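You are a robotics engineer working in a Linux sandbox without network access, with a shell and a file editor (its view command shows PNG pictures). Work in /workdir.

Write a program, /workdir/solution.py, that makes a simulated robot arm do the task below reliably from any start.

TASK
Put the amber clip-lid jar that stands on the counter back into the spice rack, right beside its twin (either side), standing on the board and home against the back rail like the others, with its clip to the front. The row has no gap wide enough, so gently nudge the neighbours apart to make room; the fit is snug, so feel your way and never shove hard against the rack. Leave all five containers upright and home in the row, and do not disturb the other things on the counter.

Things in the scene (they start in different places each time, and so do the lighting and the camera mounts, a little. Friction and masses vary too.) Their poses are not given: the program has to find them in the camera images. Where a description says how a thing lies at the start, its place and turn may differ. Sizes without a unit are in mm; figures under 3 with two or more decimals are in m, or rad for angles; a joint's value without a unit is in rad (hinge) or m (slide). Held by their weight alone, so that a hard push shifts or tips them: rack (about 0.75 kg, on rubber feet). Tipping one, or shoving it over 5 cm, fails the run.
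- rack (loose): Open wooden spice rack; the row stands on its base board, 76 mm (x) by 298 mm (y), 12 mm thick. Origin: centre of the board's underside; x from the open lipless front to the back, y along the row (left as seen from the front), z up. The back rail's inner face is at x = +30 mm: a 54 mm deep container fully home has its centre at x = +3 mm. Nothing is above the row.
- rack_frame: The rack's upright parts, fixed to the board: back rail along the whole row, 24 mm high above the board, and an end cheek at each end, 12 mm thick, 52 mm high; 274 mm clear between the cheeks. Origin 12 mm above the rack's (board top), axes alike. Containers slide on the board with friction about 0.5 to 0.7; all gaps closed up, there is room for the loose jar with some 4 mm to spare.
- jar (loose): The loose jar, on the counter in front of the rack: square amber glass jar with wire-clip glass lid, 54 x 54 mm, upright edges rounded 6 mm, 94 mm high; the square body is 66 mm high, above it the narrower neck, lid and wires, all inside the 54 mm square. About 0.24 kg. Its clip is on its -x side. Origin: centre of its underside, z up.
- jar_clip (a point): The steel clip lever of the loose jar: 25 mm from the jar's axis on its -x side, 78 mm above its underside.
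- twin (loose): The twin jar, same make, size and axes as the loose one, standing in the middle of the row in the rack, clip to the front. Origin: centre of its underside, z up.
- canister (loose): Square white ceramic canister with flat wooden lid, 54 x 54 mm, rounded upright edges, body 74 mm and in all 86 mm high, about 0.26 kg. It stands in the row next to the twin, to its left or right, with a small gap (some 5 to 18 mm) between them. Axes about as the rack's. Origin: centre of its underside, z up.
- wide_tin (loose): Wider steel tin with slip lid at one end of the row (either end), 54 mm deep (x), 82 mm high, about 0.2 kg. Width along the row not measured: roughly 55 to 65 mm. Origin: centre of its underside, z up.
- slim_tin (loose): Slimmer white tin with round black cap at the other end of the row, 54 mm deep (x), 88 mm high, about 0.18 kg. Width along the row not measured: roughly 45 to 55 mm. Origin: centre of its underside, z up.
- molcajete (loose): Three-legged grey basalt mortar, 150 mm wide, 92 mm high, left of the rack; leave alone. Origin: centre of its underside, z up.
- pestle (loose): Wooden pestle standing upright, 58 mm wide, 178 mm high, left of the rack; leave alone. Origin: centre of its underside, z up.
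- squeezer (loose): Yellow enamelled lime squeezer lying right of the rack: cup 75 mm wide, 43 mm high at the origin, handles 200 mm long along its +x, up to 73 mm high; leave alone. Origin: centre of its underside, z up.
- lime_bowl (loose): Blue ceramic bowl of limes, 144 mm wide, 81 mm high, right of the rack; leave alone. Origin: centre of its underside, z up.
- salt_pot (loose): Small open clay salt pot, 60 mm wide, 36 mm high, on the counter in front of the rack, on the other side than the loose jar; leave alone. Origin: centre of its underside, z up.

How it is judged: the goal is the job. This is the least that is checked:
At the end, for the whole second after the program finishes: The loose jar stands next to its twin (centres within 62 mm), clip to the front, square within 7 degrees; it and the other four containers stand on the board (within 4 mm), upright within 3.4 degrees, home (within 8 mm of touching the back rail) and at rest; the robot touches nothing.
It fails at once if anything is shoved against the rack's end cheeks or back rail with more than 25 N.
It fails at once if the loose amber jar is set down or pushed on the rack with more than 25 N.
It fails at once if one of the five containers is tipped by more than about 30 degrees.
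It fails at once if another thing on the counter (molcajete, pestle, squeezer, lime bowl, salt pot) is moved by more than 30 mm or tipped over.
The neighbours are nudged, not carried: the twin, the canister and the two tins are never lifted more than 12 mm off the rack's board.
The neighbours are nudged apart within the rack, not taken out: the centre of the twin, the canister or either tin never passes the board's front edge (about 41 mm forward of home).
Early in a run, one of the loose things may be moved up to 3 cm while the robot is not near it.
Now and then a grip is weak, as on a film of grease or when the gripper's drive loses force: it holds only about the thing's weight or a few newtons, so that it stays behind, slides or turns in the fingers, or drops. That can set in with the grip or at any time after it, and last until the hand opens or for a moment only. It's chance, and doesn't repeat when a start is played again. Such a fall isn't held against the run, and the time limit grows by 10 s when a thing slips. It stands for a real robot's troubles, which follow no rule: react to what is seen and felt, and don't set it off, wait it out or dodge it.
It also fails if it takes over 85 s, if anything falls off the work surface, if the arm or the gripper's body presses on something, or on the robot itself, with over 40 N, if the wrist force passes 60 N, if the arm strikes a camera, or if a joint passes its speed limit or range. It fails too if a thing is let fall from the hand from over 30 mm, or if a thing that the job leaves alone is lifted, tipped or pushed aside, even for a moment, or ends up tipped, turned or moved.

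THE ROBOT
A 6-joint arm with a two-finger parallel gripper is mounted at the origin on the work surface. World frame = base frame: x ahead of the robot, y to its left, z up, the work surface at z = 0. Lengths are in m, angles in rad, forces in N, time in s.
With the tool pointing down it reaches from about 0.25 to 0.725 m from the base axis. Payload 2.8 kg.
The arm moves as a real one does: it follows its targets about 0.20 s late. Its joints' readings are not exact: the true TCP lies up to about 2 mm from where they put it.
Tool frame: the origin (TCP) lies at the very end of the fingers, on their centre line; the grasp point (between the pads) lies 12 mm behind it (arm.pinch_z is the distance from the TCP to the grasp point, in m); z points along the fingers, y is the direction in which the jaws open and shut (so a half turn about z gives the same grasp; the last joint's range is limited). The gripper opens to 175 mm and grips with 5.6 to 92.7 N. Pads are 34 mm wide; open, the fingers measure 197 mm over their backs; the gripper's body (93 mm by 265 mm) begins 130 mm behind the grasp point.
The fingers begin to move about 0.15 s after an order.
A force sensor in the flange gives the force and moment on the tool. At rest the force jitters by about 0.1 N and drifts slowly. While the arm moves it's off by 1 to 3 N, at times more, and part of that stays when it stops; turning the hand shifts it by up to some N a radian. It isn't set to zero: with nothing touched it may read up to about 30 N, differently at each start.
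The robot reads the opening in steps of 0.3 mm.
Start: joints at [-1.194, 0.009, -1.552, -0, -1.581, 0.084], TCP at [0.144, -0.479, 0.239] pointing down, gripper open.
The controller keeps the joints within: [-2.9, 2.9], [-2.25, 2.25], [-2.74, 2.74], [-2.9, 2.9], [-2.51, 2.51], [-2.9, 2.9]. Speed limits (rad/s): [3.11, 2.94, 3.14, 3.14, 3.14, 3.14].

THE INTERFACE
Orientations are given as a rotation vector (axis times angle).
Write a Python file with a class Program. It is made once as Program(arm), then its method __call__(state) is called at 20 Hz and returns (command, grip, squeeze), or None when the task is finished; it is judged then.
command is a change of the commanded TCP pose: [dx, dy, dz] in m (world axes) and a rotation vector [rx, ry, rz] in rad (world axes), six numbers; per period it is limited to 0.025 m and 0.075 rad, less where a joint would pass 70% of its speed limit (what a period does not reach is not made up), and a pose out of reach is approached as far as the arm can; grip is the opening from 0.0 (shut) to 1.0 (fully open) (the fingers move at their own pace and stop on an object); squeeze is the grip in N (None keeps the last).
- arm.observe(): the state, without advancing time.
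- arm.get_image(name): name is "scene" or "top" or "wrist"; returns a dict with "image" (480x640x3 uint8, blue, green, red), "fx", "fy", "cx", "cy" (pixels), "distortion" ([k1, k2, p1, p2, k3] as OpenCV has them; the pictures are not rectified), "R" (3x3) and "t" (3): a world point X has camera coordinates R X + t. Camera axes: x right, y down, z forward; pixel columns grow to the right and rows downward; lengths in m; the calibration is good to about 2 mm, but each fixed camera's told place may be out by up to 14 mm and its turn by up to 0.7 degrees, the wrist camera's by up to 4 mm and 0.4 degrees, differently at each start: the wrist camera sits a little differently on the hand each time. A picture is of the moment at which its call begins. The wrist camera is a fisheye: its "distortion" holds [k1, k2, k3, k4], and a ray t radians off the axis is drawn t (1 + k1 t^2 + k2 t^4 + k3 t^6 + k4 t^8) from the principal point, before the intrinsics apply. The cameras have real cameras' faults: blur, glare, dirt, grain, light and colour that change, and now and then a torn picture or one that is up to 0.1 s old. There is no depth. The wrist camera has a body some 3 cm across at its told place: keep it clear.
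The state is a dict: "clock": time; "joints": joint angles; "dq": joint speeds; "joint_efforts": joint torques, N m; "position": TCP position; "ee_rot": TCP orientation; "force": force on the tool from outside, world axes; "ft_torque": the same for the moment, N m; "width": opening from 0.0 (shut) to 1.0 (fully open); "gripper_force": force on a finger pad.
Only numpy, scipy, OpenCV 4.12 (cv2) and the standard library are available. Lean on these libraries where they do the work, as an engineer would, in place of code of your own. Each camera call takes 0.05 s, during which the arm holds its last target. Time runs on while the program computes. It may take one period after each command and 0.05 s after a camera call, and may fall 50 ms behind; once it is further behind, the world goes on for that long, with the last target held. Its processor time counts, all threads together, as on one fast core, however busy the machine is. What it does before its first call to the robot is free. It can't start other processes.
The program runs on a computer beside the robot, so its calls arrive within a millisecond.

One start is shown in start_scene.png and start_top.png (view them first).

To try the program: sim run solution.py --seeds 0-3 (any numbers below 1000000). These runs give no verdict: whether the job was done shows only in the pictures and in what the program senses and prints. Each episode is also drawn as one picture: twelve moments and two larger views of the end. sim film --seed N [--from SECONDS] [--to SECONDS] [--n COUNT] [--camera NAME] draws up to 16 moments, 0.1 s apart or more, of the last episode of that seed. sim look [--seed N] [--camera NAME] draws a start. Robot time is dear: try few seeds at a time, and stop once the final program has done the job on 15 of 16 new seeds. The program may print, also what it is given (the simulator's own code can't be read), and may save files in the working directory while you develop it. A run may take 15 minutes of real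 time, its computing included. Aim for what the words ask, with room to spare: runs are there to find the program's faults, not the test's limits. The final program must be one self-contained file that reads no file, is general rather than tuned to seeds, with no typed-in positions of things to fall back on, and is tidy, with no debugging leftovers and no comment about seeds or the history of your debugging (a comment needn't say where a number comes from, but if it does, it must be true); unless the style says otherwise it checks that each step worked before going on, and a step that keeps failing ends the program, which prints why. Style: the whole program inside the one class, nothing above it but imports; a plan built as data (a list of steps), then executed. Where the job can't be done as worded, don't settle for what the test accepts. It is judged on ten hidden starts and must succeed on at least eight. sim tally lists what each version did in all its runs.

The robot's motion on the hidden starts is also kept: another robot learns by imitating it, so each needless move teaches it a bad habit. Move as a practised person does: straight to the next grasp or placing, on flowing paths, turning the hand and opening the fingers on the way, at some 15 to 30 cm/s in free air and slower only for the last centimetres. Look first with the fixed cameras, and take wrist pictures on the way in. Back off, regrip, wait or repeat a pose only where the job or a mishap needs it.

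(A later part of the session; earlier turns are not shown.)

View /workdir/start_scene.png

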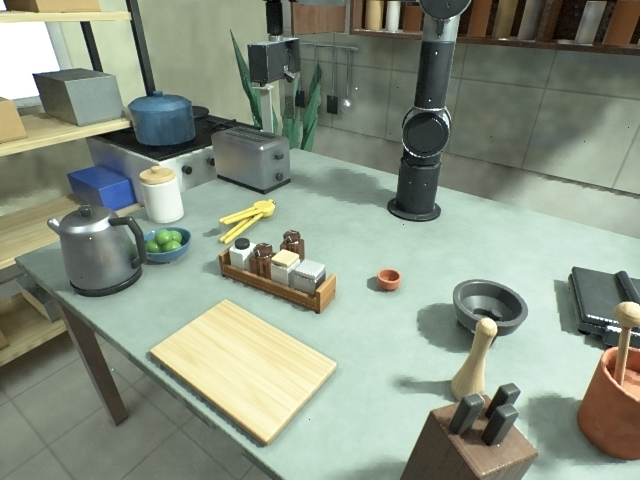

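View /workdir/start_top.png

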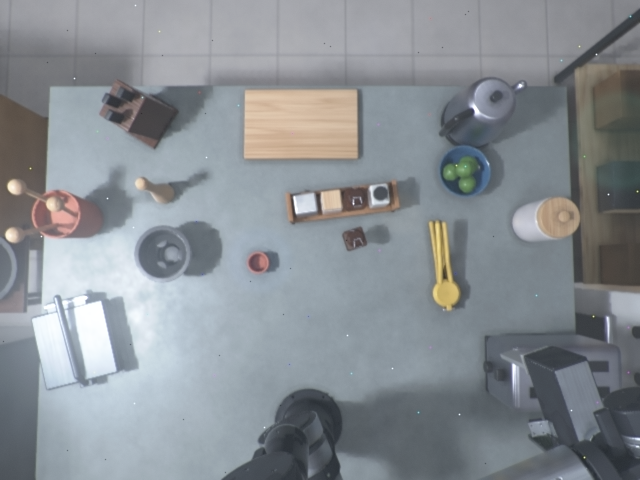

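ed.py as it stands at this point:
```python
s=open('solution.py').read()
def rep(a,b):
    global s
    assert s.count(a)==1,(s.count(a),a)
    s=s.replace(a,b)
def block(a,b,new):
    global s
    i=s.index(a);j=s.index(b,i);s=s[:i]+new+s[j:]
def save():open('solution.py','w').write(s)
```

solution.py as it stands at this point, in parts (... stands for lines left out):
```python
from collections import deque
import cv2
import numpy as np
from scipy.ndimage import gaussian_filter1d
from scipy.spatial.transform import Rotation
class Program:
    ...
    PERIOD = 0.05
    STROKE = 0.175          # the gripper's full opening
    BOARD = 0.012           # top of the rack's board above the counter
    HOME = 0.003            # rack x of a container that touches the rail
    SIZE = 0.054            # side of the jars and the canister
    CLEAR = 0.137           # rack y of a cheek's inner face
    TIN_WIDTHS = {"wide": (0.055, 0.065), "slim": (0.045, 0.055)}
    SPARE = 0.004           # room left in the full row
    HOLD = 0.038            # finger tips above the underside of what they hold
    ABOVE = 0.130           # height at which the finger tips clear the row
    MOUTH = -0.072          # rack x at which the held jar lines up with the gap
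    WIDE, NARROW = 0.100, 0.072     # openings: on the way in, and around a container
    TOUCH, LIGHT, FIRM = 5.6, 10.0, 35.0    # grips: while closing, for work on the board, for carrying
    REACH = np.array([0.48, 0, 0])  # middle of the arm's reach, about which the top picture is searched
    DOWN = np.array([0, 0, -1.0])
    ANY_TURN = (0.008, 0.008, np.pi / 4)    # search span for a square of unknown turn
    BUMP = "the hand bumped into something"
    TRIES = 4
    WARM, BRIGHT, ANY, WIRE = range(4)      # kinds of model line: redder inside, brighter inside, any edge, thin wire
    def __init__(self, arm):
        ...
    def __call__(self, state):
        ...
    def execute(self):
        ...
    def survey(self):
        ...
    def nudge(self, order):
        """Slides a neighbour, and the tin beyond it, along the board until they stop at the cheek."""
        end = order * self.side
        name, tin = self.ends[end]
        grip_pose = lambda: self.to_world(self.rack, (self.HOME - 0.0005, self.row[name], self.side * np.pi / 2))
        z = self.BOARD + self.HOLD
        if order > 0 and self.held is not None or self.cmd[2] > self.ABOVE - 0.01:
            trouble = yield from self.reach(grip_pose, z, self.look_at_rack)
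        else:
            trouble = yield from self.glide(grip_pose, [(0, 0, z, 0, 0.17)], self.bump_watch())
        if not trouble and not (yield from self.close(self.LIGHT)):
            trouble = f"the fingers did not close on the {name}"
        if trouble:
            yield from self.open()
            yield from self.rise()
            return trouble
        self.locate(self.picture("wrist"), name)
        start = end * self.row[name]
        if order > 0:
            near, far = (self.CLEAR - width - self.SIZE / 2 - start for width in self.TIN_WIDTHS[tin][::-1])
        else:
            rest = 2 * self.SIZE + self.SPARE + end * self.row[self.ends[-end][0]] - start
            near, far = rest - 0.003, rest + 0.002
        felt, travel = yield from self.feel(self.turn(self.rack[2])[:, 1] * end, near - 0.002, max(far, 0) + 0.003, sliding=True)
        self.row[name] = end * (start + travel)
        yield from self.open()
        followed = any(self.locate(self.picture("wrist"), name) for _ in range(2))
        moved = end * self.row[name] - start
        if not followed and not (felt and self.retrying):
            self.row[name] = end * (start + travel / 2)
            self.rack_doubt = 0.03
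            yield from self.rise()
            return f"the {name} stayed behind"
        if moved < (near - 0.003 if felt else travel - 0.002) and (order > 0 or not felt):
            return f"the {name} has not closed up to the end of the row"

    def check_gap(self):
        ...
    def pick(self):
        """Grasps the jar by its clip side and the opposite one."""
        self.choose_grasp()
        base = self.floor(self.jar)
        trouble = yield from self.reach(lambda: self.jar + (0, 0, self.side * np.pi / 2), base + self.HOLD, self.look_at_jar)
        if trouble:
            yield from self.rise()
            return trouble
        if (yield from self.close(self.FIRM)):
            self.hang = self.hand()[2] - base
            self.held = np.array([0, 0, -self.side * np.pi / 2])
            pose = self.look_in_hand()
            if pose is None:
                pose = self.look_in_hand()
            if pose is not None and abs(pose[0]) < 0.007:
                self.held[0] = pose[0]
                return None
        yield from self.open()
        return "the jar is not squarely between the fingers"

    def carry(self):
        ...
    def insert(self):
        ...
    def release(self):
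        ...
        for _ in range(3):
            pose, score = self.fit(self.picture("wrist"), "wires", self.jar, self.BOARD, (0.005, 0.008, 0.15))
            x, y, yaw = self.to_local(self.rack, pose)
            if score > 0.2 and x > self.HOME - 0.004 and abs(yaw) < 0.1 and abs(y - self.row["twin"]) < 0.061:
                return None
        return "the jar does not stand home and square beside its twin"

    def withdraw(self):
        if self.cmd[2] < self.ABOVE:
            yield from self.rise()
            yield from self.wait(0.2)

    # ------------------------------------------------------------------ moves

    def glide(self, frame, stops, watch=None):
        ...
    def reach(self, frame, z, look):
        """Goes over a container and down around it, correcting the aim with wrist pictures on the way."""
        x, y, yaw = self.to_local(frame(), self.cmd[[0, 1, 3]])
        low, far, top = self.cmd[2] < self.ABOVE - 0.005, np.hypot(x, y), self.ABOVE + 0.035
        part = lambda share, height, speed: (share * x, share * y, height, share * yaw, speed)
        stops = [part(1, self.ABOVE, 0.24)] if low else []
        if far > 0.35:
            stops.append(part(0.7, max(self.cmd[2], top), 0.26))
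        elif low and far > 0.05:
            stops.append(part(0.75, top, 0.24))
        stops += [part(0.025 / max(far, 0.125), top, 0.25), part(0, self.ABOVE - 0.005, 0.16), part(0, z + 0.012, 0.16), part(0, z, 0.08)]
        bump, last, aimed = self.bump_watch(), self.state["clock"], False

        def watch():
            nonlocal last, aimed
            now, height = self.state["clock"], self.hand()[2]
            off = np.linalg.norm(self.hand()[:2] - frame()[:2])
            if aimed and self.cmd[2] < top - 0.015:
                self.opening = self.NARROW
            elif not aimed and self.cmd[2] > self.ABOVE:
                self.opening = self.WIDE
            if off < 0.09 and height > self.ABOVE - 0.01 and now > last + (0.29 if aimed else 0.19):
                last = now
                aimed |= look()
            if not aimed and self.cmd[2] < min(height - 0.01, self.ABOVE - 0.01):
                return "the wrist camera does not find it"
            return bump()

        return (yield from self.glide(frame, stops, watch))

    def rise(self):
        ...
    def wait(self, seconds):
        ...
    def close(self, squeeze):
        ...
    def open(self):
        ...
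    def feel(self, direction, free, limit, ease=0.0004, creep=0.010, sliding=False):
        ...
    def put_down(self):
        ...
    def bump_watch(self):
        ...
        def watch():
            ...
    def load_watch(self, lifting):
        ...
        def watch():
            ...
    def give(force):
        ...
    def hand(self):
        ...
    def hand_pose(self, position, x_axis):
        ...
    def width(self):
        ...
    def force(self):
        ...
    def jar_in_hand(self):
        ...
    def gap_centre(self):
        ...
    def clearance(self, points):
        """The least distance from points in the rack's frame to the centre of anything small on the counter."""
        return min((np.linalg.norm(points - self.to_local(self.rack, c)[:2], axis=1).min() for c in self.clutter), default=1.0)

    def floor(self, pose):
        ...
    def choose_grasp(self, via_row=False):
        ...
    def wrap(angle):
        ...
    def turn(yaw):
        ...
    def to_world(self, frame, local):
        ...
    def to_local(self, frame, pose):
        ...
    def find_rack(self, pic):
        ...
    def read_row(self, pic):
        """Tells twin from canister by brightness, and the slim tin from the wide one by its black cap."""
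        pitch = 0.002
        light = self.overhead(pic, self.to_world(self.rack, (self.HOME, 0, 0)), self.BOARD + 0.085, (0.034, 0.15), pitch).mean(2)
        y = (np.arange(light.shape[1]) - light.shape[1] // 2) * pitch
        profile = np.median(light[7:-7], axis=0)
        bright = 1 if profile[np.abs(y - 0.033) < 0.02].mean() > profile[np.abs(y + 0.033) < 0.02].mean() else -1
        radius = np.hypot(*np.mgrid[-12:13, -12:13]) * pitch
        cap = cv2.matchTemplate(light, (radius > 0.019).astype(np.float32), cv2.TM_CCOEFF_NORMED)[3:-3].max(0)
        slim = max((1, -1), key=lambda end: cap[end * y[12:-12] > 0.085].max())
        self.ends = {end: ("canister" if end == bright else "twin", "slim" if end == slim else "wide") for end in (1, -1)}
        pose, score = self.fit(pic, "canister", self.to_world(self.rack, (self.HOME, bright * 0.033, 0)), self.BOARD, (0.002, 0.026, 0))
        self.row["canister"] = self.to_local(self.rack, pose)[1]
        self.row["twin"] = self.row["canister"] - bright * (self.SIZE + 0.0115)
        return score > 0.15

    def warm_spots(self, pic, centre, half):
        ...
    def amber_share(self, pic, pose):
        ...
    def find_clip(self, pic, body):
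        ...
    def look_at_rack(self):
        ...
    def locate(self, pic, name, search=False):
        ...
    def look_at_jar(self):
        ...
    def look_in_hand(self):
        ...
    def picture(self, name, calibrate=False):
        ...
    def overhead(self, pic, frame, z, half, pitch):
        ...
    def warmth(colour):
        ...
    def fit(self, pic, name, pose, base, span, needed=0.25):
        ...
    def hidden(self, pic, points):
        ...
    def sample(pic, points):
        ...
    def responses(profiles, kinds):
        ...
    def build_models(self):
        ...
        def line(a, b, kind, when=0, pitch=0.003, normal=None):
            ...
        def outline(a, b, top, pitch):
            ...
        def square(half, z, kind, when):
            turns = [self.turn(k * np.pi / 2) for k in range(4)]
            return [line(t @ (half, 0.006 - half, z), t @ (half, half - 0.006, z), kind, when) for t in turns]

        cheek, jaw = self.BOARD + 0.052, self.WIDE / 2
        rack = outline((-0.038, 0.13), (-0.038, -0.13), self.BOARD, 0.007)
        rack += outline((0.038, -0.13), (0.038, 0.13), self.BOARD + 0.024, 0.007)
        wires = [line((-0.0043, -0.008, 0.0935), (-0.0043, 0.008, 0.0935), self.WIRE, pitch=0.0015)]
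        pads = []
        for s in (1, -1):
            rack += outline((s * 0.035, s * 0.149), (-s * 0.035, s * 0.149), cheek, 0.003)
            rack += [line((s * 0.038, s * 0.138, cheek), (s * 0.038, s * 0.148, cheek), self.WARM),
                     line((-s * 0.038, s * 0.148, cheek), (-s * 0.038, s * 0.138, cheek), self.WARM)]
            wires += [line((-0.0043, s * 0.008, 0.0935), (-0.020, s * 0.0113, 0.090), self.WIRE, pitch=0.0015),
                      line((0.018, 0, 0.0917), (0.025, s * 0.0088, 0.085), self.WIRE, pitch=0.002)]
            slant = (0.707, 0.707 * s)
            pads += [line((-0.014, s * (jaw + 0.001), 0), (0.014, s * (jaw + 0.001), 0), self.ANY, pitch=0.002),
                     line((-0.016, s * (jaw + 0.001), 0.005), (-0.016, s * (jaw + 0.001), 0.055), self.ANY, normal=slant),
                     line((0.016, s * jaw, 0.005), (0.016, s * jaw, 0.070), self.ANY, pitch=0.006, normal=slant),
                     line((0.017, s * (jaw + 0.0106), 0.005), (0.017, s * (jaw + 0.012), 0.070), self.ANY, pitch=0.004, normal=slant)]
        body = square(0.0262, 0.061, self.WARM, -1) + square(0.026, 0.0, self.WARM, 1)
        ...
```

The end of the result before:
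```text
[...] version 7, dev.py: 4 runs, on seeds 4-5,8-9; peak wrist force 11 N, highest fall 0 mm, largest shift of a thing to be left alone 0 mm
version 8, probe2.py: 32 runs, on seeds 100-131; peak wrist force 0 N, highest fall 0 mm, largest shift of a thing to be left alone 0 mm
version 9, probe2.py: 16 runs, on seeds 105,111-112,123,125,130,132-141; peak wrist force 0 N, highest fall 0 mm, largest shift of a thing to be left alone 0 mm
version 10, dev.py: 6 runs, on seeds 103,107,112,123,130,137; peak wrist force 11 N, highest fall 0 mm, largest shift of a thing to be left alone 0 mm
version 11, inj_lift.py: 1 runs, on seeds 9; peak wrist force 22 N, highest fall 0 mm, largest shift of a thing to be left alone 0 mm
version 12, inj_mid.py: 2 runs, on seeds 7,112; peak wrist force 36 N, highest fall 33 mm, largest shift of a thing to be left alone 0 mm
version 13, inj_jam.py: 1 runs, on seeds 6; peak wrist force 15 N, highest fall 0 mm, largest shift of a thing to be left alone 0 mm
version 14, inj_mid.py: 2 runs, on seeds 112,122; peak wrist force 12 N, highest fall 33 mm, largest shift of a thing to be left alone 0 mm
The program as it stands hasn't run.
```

```bash
cd /workdir && cat > e_final.py <<'EOF'
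from ed import *
rep("        if order > 0 and self.held is not None or self.cmd[2] > self.ABOVE - 0.01:\n",
    "        if (order > 0 and self.held is not None) or self.cmd[2] > self.ABOVE - 0.01:\n")
rep("        felt, travel = yield from self.feel(self.turn(self.rack[2])[:, 1] * end, near - 0.002, max(far, 0) + 0.003, sliding=True)\n",
    "        outwards = self.turn(self.rack[2])[:, 1] * end\n        felt, travel = yield from self.feel(outwards, near - 0.002, max(far, 0) + 0.003, sliding=True)\n")
rep("        trouble = yield from self.reach(lambda: self.jar + (0, 0, self.side * np.pi / 2), base + self.HOLD, self.look_at_jar)\n",
    "        grip_pose = lambda: self.jar + (0, 0, self.side * np.pi / 2)\n        trouble = yield from self.reach(grip_pose, base + self.HOLD, self.look_at_jar)\n")
rep("        stops += [part(0.025 / max(far, 0.125), top, 0.25), part(0, self.ABOVE - 0.005, 0.16), part(0, z + 0.012, 0.16), part(0, z, 0.08)]\n",
    "        stops += [part(0.025 / max(far, 0.125), top, 0.25), part(0, self.ABOVE - 0.005, 0.16),\n                  part(0, z + 0.012, 0.16), part(0, z, 0.08)]\n")
rep("""        pose, score = self.fit(pic, "canister", self.to_world(self.rack, (self.HOME, bright * 0.033, 0)), self.BOARD, (0.002, 0.026, 0))\n""",
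    """        guess = self.to_world(self.rack, (self.HOME, bright * 0.033, 0))\n        pose, score = self.fit(pic, "canister", guess, self.BOARD, (0.002, 0.026, 0))\n""")
rep("""        light = self.overhead(pic, self.to_world(self.rack, (self.HOME, 0, 0)), self.BOARD + 0.085, (0.034, 0.15), pitch).mean(2)\n""",
    """        middle = self.to_world(self.rack, (self.HOME, 0, 0))\n        light = self.overhead(pic, middle, self.BOARD + 0.085, (0.034, 0.15), pitch).mean(2)\n""")
rep("""        return min((np.linalg.norm(points - self.to_local(self.rack, c)[:2], axis=1).min() for c in self.clutter), default=1.0)\n""",
    """        centres = [self.to_local(self.rack, spot)[:2] for spot in self.clutter]\n        return min((np.linalg.norm(points - centre, axis=1).min() for centre in centres), default=1.0)\n""")
rep("""            slant = (0.707, 0.707 * s)
            pads += [line((-0.014, s * (jaw + 0.001), 0), (0.014, s * (jaw + 0.001), 0), self.ANY, pitch=0.002),
                     line((-0.016, s * (jaw + 0.001), 0.005), (-0.016, s * (jaw + 0.001), 0.055), self.ANY, normal=slant),
                     line((0.016, s * jaw, 0.005), (0.016, s * jaw, 0.070), self.ANY, pitch=0.006, normal=slant),
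                     line((0.017, s * (jaw + 0.0106), 0.005), (0.017, s * (jaw + 0.012), 0.070), self.ANY, pitch=0.004, normal=slant)]
""","""            slant, face = (0.707, 0.707 * s), s * (jaw + 0.001)
            pads += [line((-0.014, face, 0), (0.014, face, 0), self.ANY, pitch=0.002),
                     line((-0.016, face, 0.005), (-0.016, face, 0.055), self.ANY, normal=slant),
                     line((0.016, s * jaw, 0.005), (0.016, s * jaw, 0.070), self.ANY, pitch=0.006, normal=slant),
                     line((0.017, s * (jaw + 0.0106), 0.005), (0.017, s * (jaw + 0.012), 0.070), self.ANY,
                          pitch=0.004, normal=slant)]
""")
rep("""    def withdraw(self):
""","""    def withdraw(self):
        \"\"\"Lifts the open hand clear of the row.\"\"\"
""")
save()
EOF
python3 e_final.py && python3 -m py_compile solution.py && awk 'length>125{print FILENAME": "FNR": "length}' solution.py; cat mkdev.py; cat fin.py; sim run --help | head -30
```

```text
solution.py: 369: 127
solution.py: 785: 130
s=open('solution.py').read().replace('class Program:','class Base:')
s+='''

import pickle,time,os
class Program(Base):
    def __init__(s,arm):
        s.log=[];s.pics=[];s.fits=[];s.tag='';s.id=None
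        class A:
            def observe(_):
                s.obs=arm.observe();return s.obs
            def get_image(_,n):
                c=arm.get_image(n);s.pics.append(dict(c,name=n,st=s.state,tag=s.tag));return c
        Base.__init__(s,A())
        def wrapf(name,f):
            def g(*a):
                s.tag=name;r=yield from f(*a)
                print('  %.2f %s -> %s | rack %s row %s jar %s held %s'%(s.state['clock'],name,r,np.round(s.rack*[1e3,1e3,57.3],1),{k[0]:round(float(v)*1e3,1) for k,v in s.row.items()},np.round(s.to_local(s.rack,s.jar)*[1e3,1e3,57.3],1),None if s.held is None else np.round(s.held[:2]*1e3,1)))
                return r
            return g
        s.plan=[(n,wrapf(n,f),a,r) for n,f,a,r in s.plan]
    def feel(s,d,free,limit,*a,**k):
        r=yield from Base.feel(s,d,free,limit,*a,**k)
        h=s.hand();print('     feel',np.round(d,1),'free %.1f limit %.1f'%(free*1e3,limit*1e3),r[0],'%.1f'%(r[1]*1e3),'at',np.round(s.to_local(s.rack,h[[0,1,3]])[:2]*1e3,1),'z-hang %.1f'%((h[2]-s.hang)*1e3))
        return r
    def dump(s,n):
        for q in s.log[-n:]:print('      |%.2f'%q['clock'],np.round(q['position']*1e3),np.round(q['force']-s.log[-n]['force'],1),'w%.1f g%.1f'%(q['width']*175,q['gripper_force']))
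    def put_down(s):
        print('    PUT DOWN',[(round(f[3],2)) for f in s.fits[-4:]]);s.dump(10);n=len(s.log)
        yield from Base.put_down(s)
        s.dump(min(12,len(s.log)-n))
    def fit(s,pic,name,pose,base,span,*a,**k):
        r=Base.fit(s,pic,name,pose,base,span,*a,**k);s.fits.append((len(s.pics)-1,name,r[0].copy(),r[1],base,pic['eye'].copy()));return r
    def __call__(s,st):
        r=Base.__call__(s,st)
        s.log.append(dict(st,cmd=s.cmd.copy(),tag=s.tag,rack=None if s.rack is None else s.rack.copy(),op=s.opening))
        if r is None:
            for n in('wrist','top','scene'):s.tag='end';s.picture(n)
            f='data/run_%d.pkl'%(time.time()*1000%1e9);print(f,'mount',np.round(np.median(s.mount_errors,0)*1e3,1).tolist(),s.side,s.ends)
            pickle.dump((s.pics,s.log,s.fits),open(f,'wb'))
        return r
'''
open('dev.py','w').write(s)
import pickle,sys,numpy as np,cv2
from t5 import Arm
import solution,t6
A=[]
for f in sys.argv[1:]:
    P,log,F=pickle.load(open(f,'rb'));r=log[-1]['rack'];row=[]
    c=[c for c in P if c['tag']=='end' and c['name']=='scene'][0];x=np.array(c['R'])@np.r_[r[:2],.05]+c['t'];u,v=int(x[0]/x[2]*c['fx']+c['cx']),int(x[1]/x[2]*c['fy']+c['cy'])
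    a=cv2.resize(c['image'][v-55:v+55,u-75:u+75],(450,330),interpolation=cv2.INTER_CUBIC)
    c=[c for c in P if c['tag']=='end' and c['name']=='wrist'][0]
    b=cv2.resize(c['image'][165:297,290:360],(175,330),interpolation=cv2.INTER_CUBIC)
    cv2.putText(a,f[-8:-4],(2,14),0,.5,(0,0,255),2);A.append(np.hstack([a,b]))
t6.sheet(A,3)
usage: sim run [-h] [--seeds SEEDS] [--film] program

positional arguments:
  program

options:
  -h, --help     show this help message and exit
  --seeds SEEDS
  --film
```

```bash
cd /workdir && md5sum solution.py && sim run solution.py --seeds 200-203
```

```text
d25527c7414217d649c42b56c4bc3183  solution.py
seed 200: ran (21.3 s)
  peaks (forces smoothed over 0.04 s; joint_speed as a share of its limit): {'wrist_N': 11.21, 'joint_speed': 0.34}
  printed:
    7.1 s, nudge first neighbour: the canister stayed behind
    The jar is home beside its twin.
seed 201: ran (20.25 s)
  peaks (forces smoothed over 0.04 s; joint_speed as a share of its limit): {'wrist_N': 5.39, 'joint_speed': 0.4}
  printed:
    The jar is home beside its twin.
seed 202: ran (25.76 s, 0.06 s of it while the program computed)
  peaks (forces smoothed over 0.04 s; joint_speed as a share of its limit): {'wrist_N': 9.65, 'joint_speed': 0.44}
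  printed:
    16.1 s, carry jar: the jar slid in the fingers
    The jar is home beside its twin.
seed 203: ran (19.66 s, 0.06 s of it while the program computed)
  peaks (forces smoothed over 0.04 s; joint_speed as a share of its limit): {'wrist_N': 6.03, 'joint_speed': 0.23}
  printed:
    The jar is home beside its twin.
seed 200 drawn, picture: /workdir/pics/film_94_200.png
seed 201 drawn, picture: /workdir/pics/film_94_201.png
seed 202 drawn, picture: /workdir/pics/film_94_202.png
seed 203 drawn, picture: /workdir/pics/film_94_203.png
4 run
```

View /workdir/pics/film_94_200.png

View /workdir/pics/film_94_202.png

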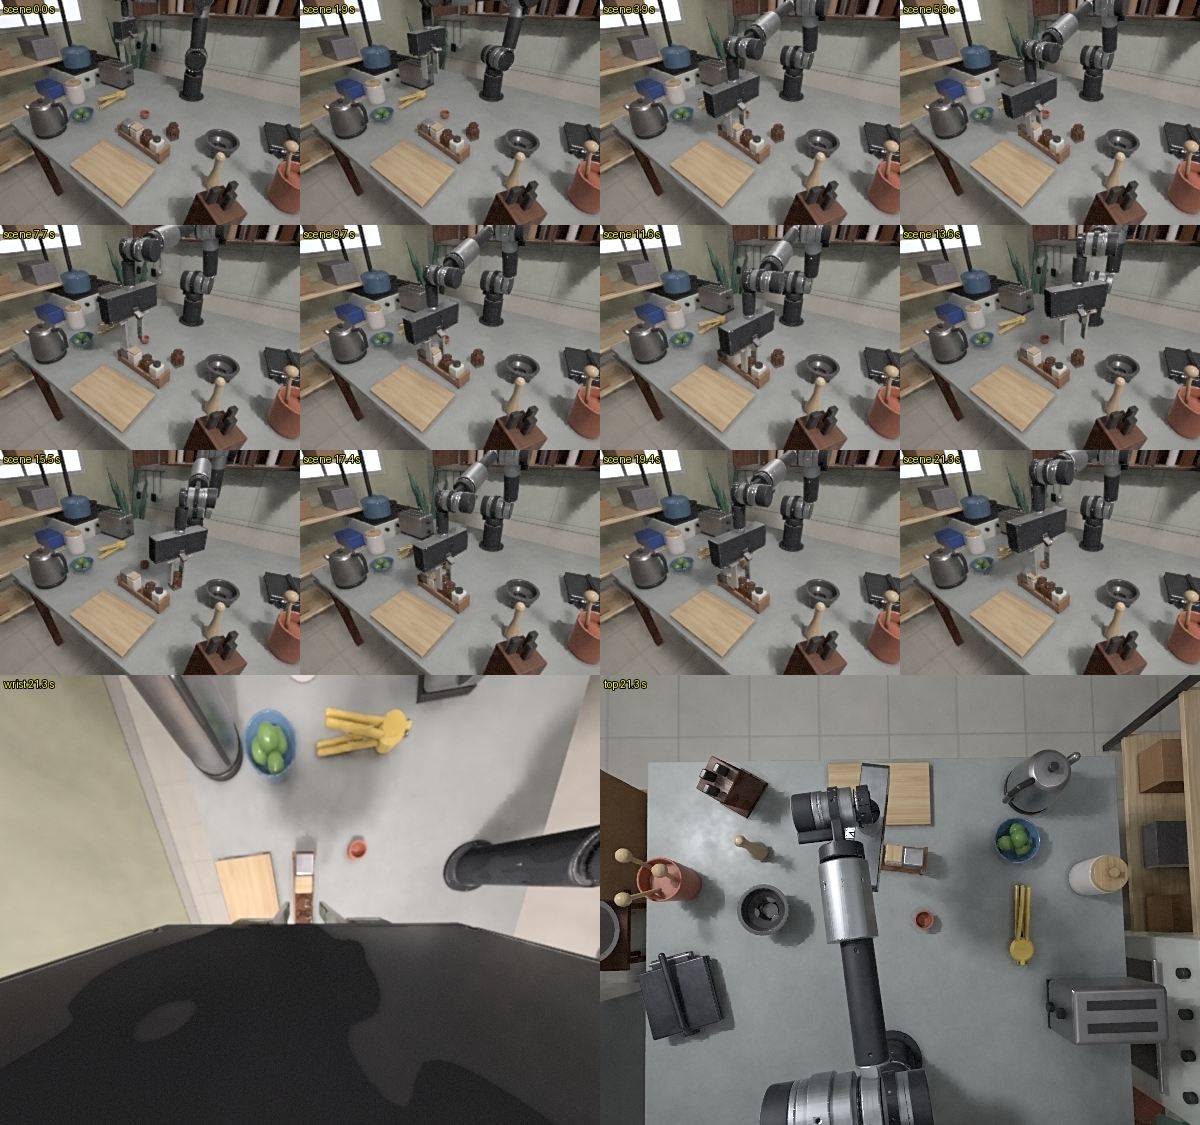

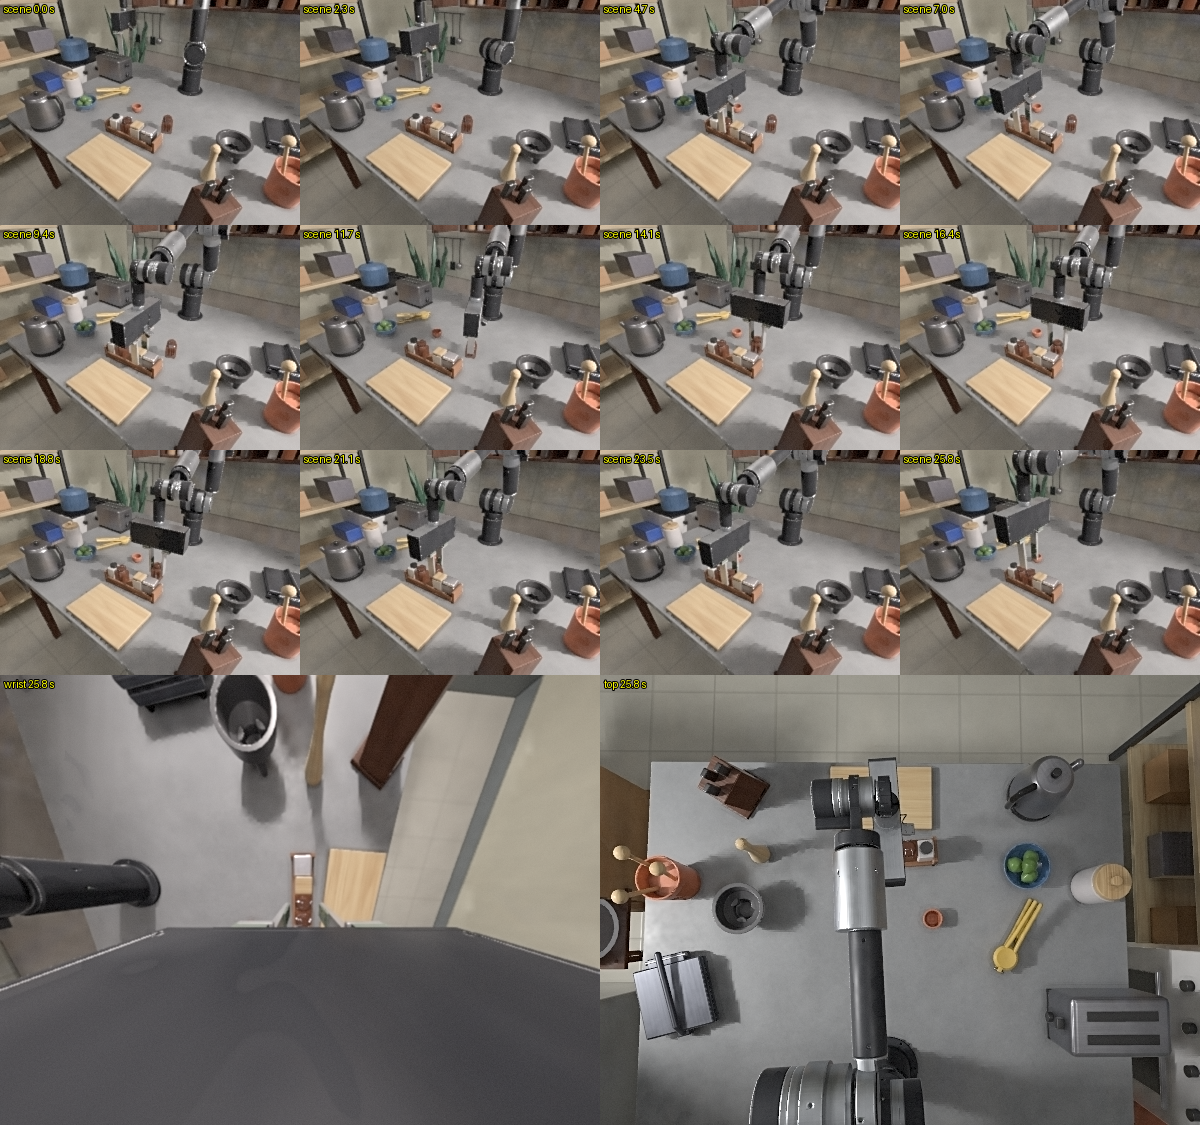

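```bash
cd /workdir && sim film --seed 200 --from 4.4 --to 9.5 --n 16 --camera wrist; sim film --seed 202 --from 13.5 --to 18.0 --n 16 --camera wrist; sim film --seed 202 --from 13.5 --to 18.0 --n 16 --camera scene
```

```text
picture: /workdir/pics/part_3_200.png
picture: /workdir/pics/part_4_202.png
picture: /workdir/pics/part_5_202.png
```

View /workdir/pics/part_3_200.png

View /workdir/pics/part_5_202.png

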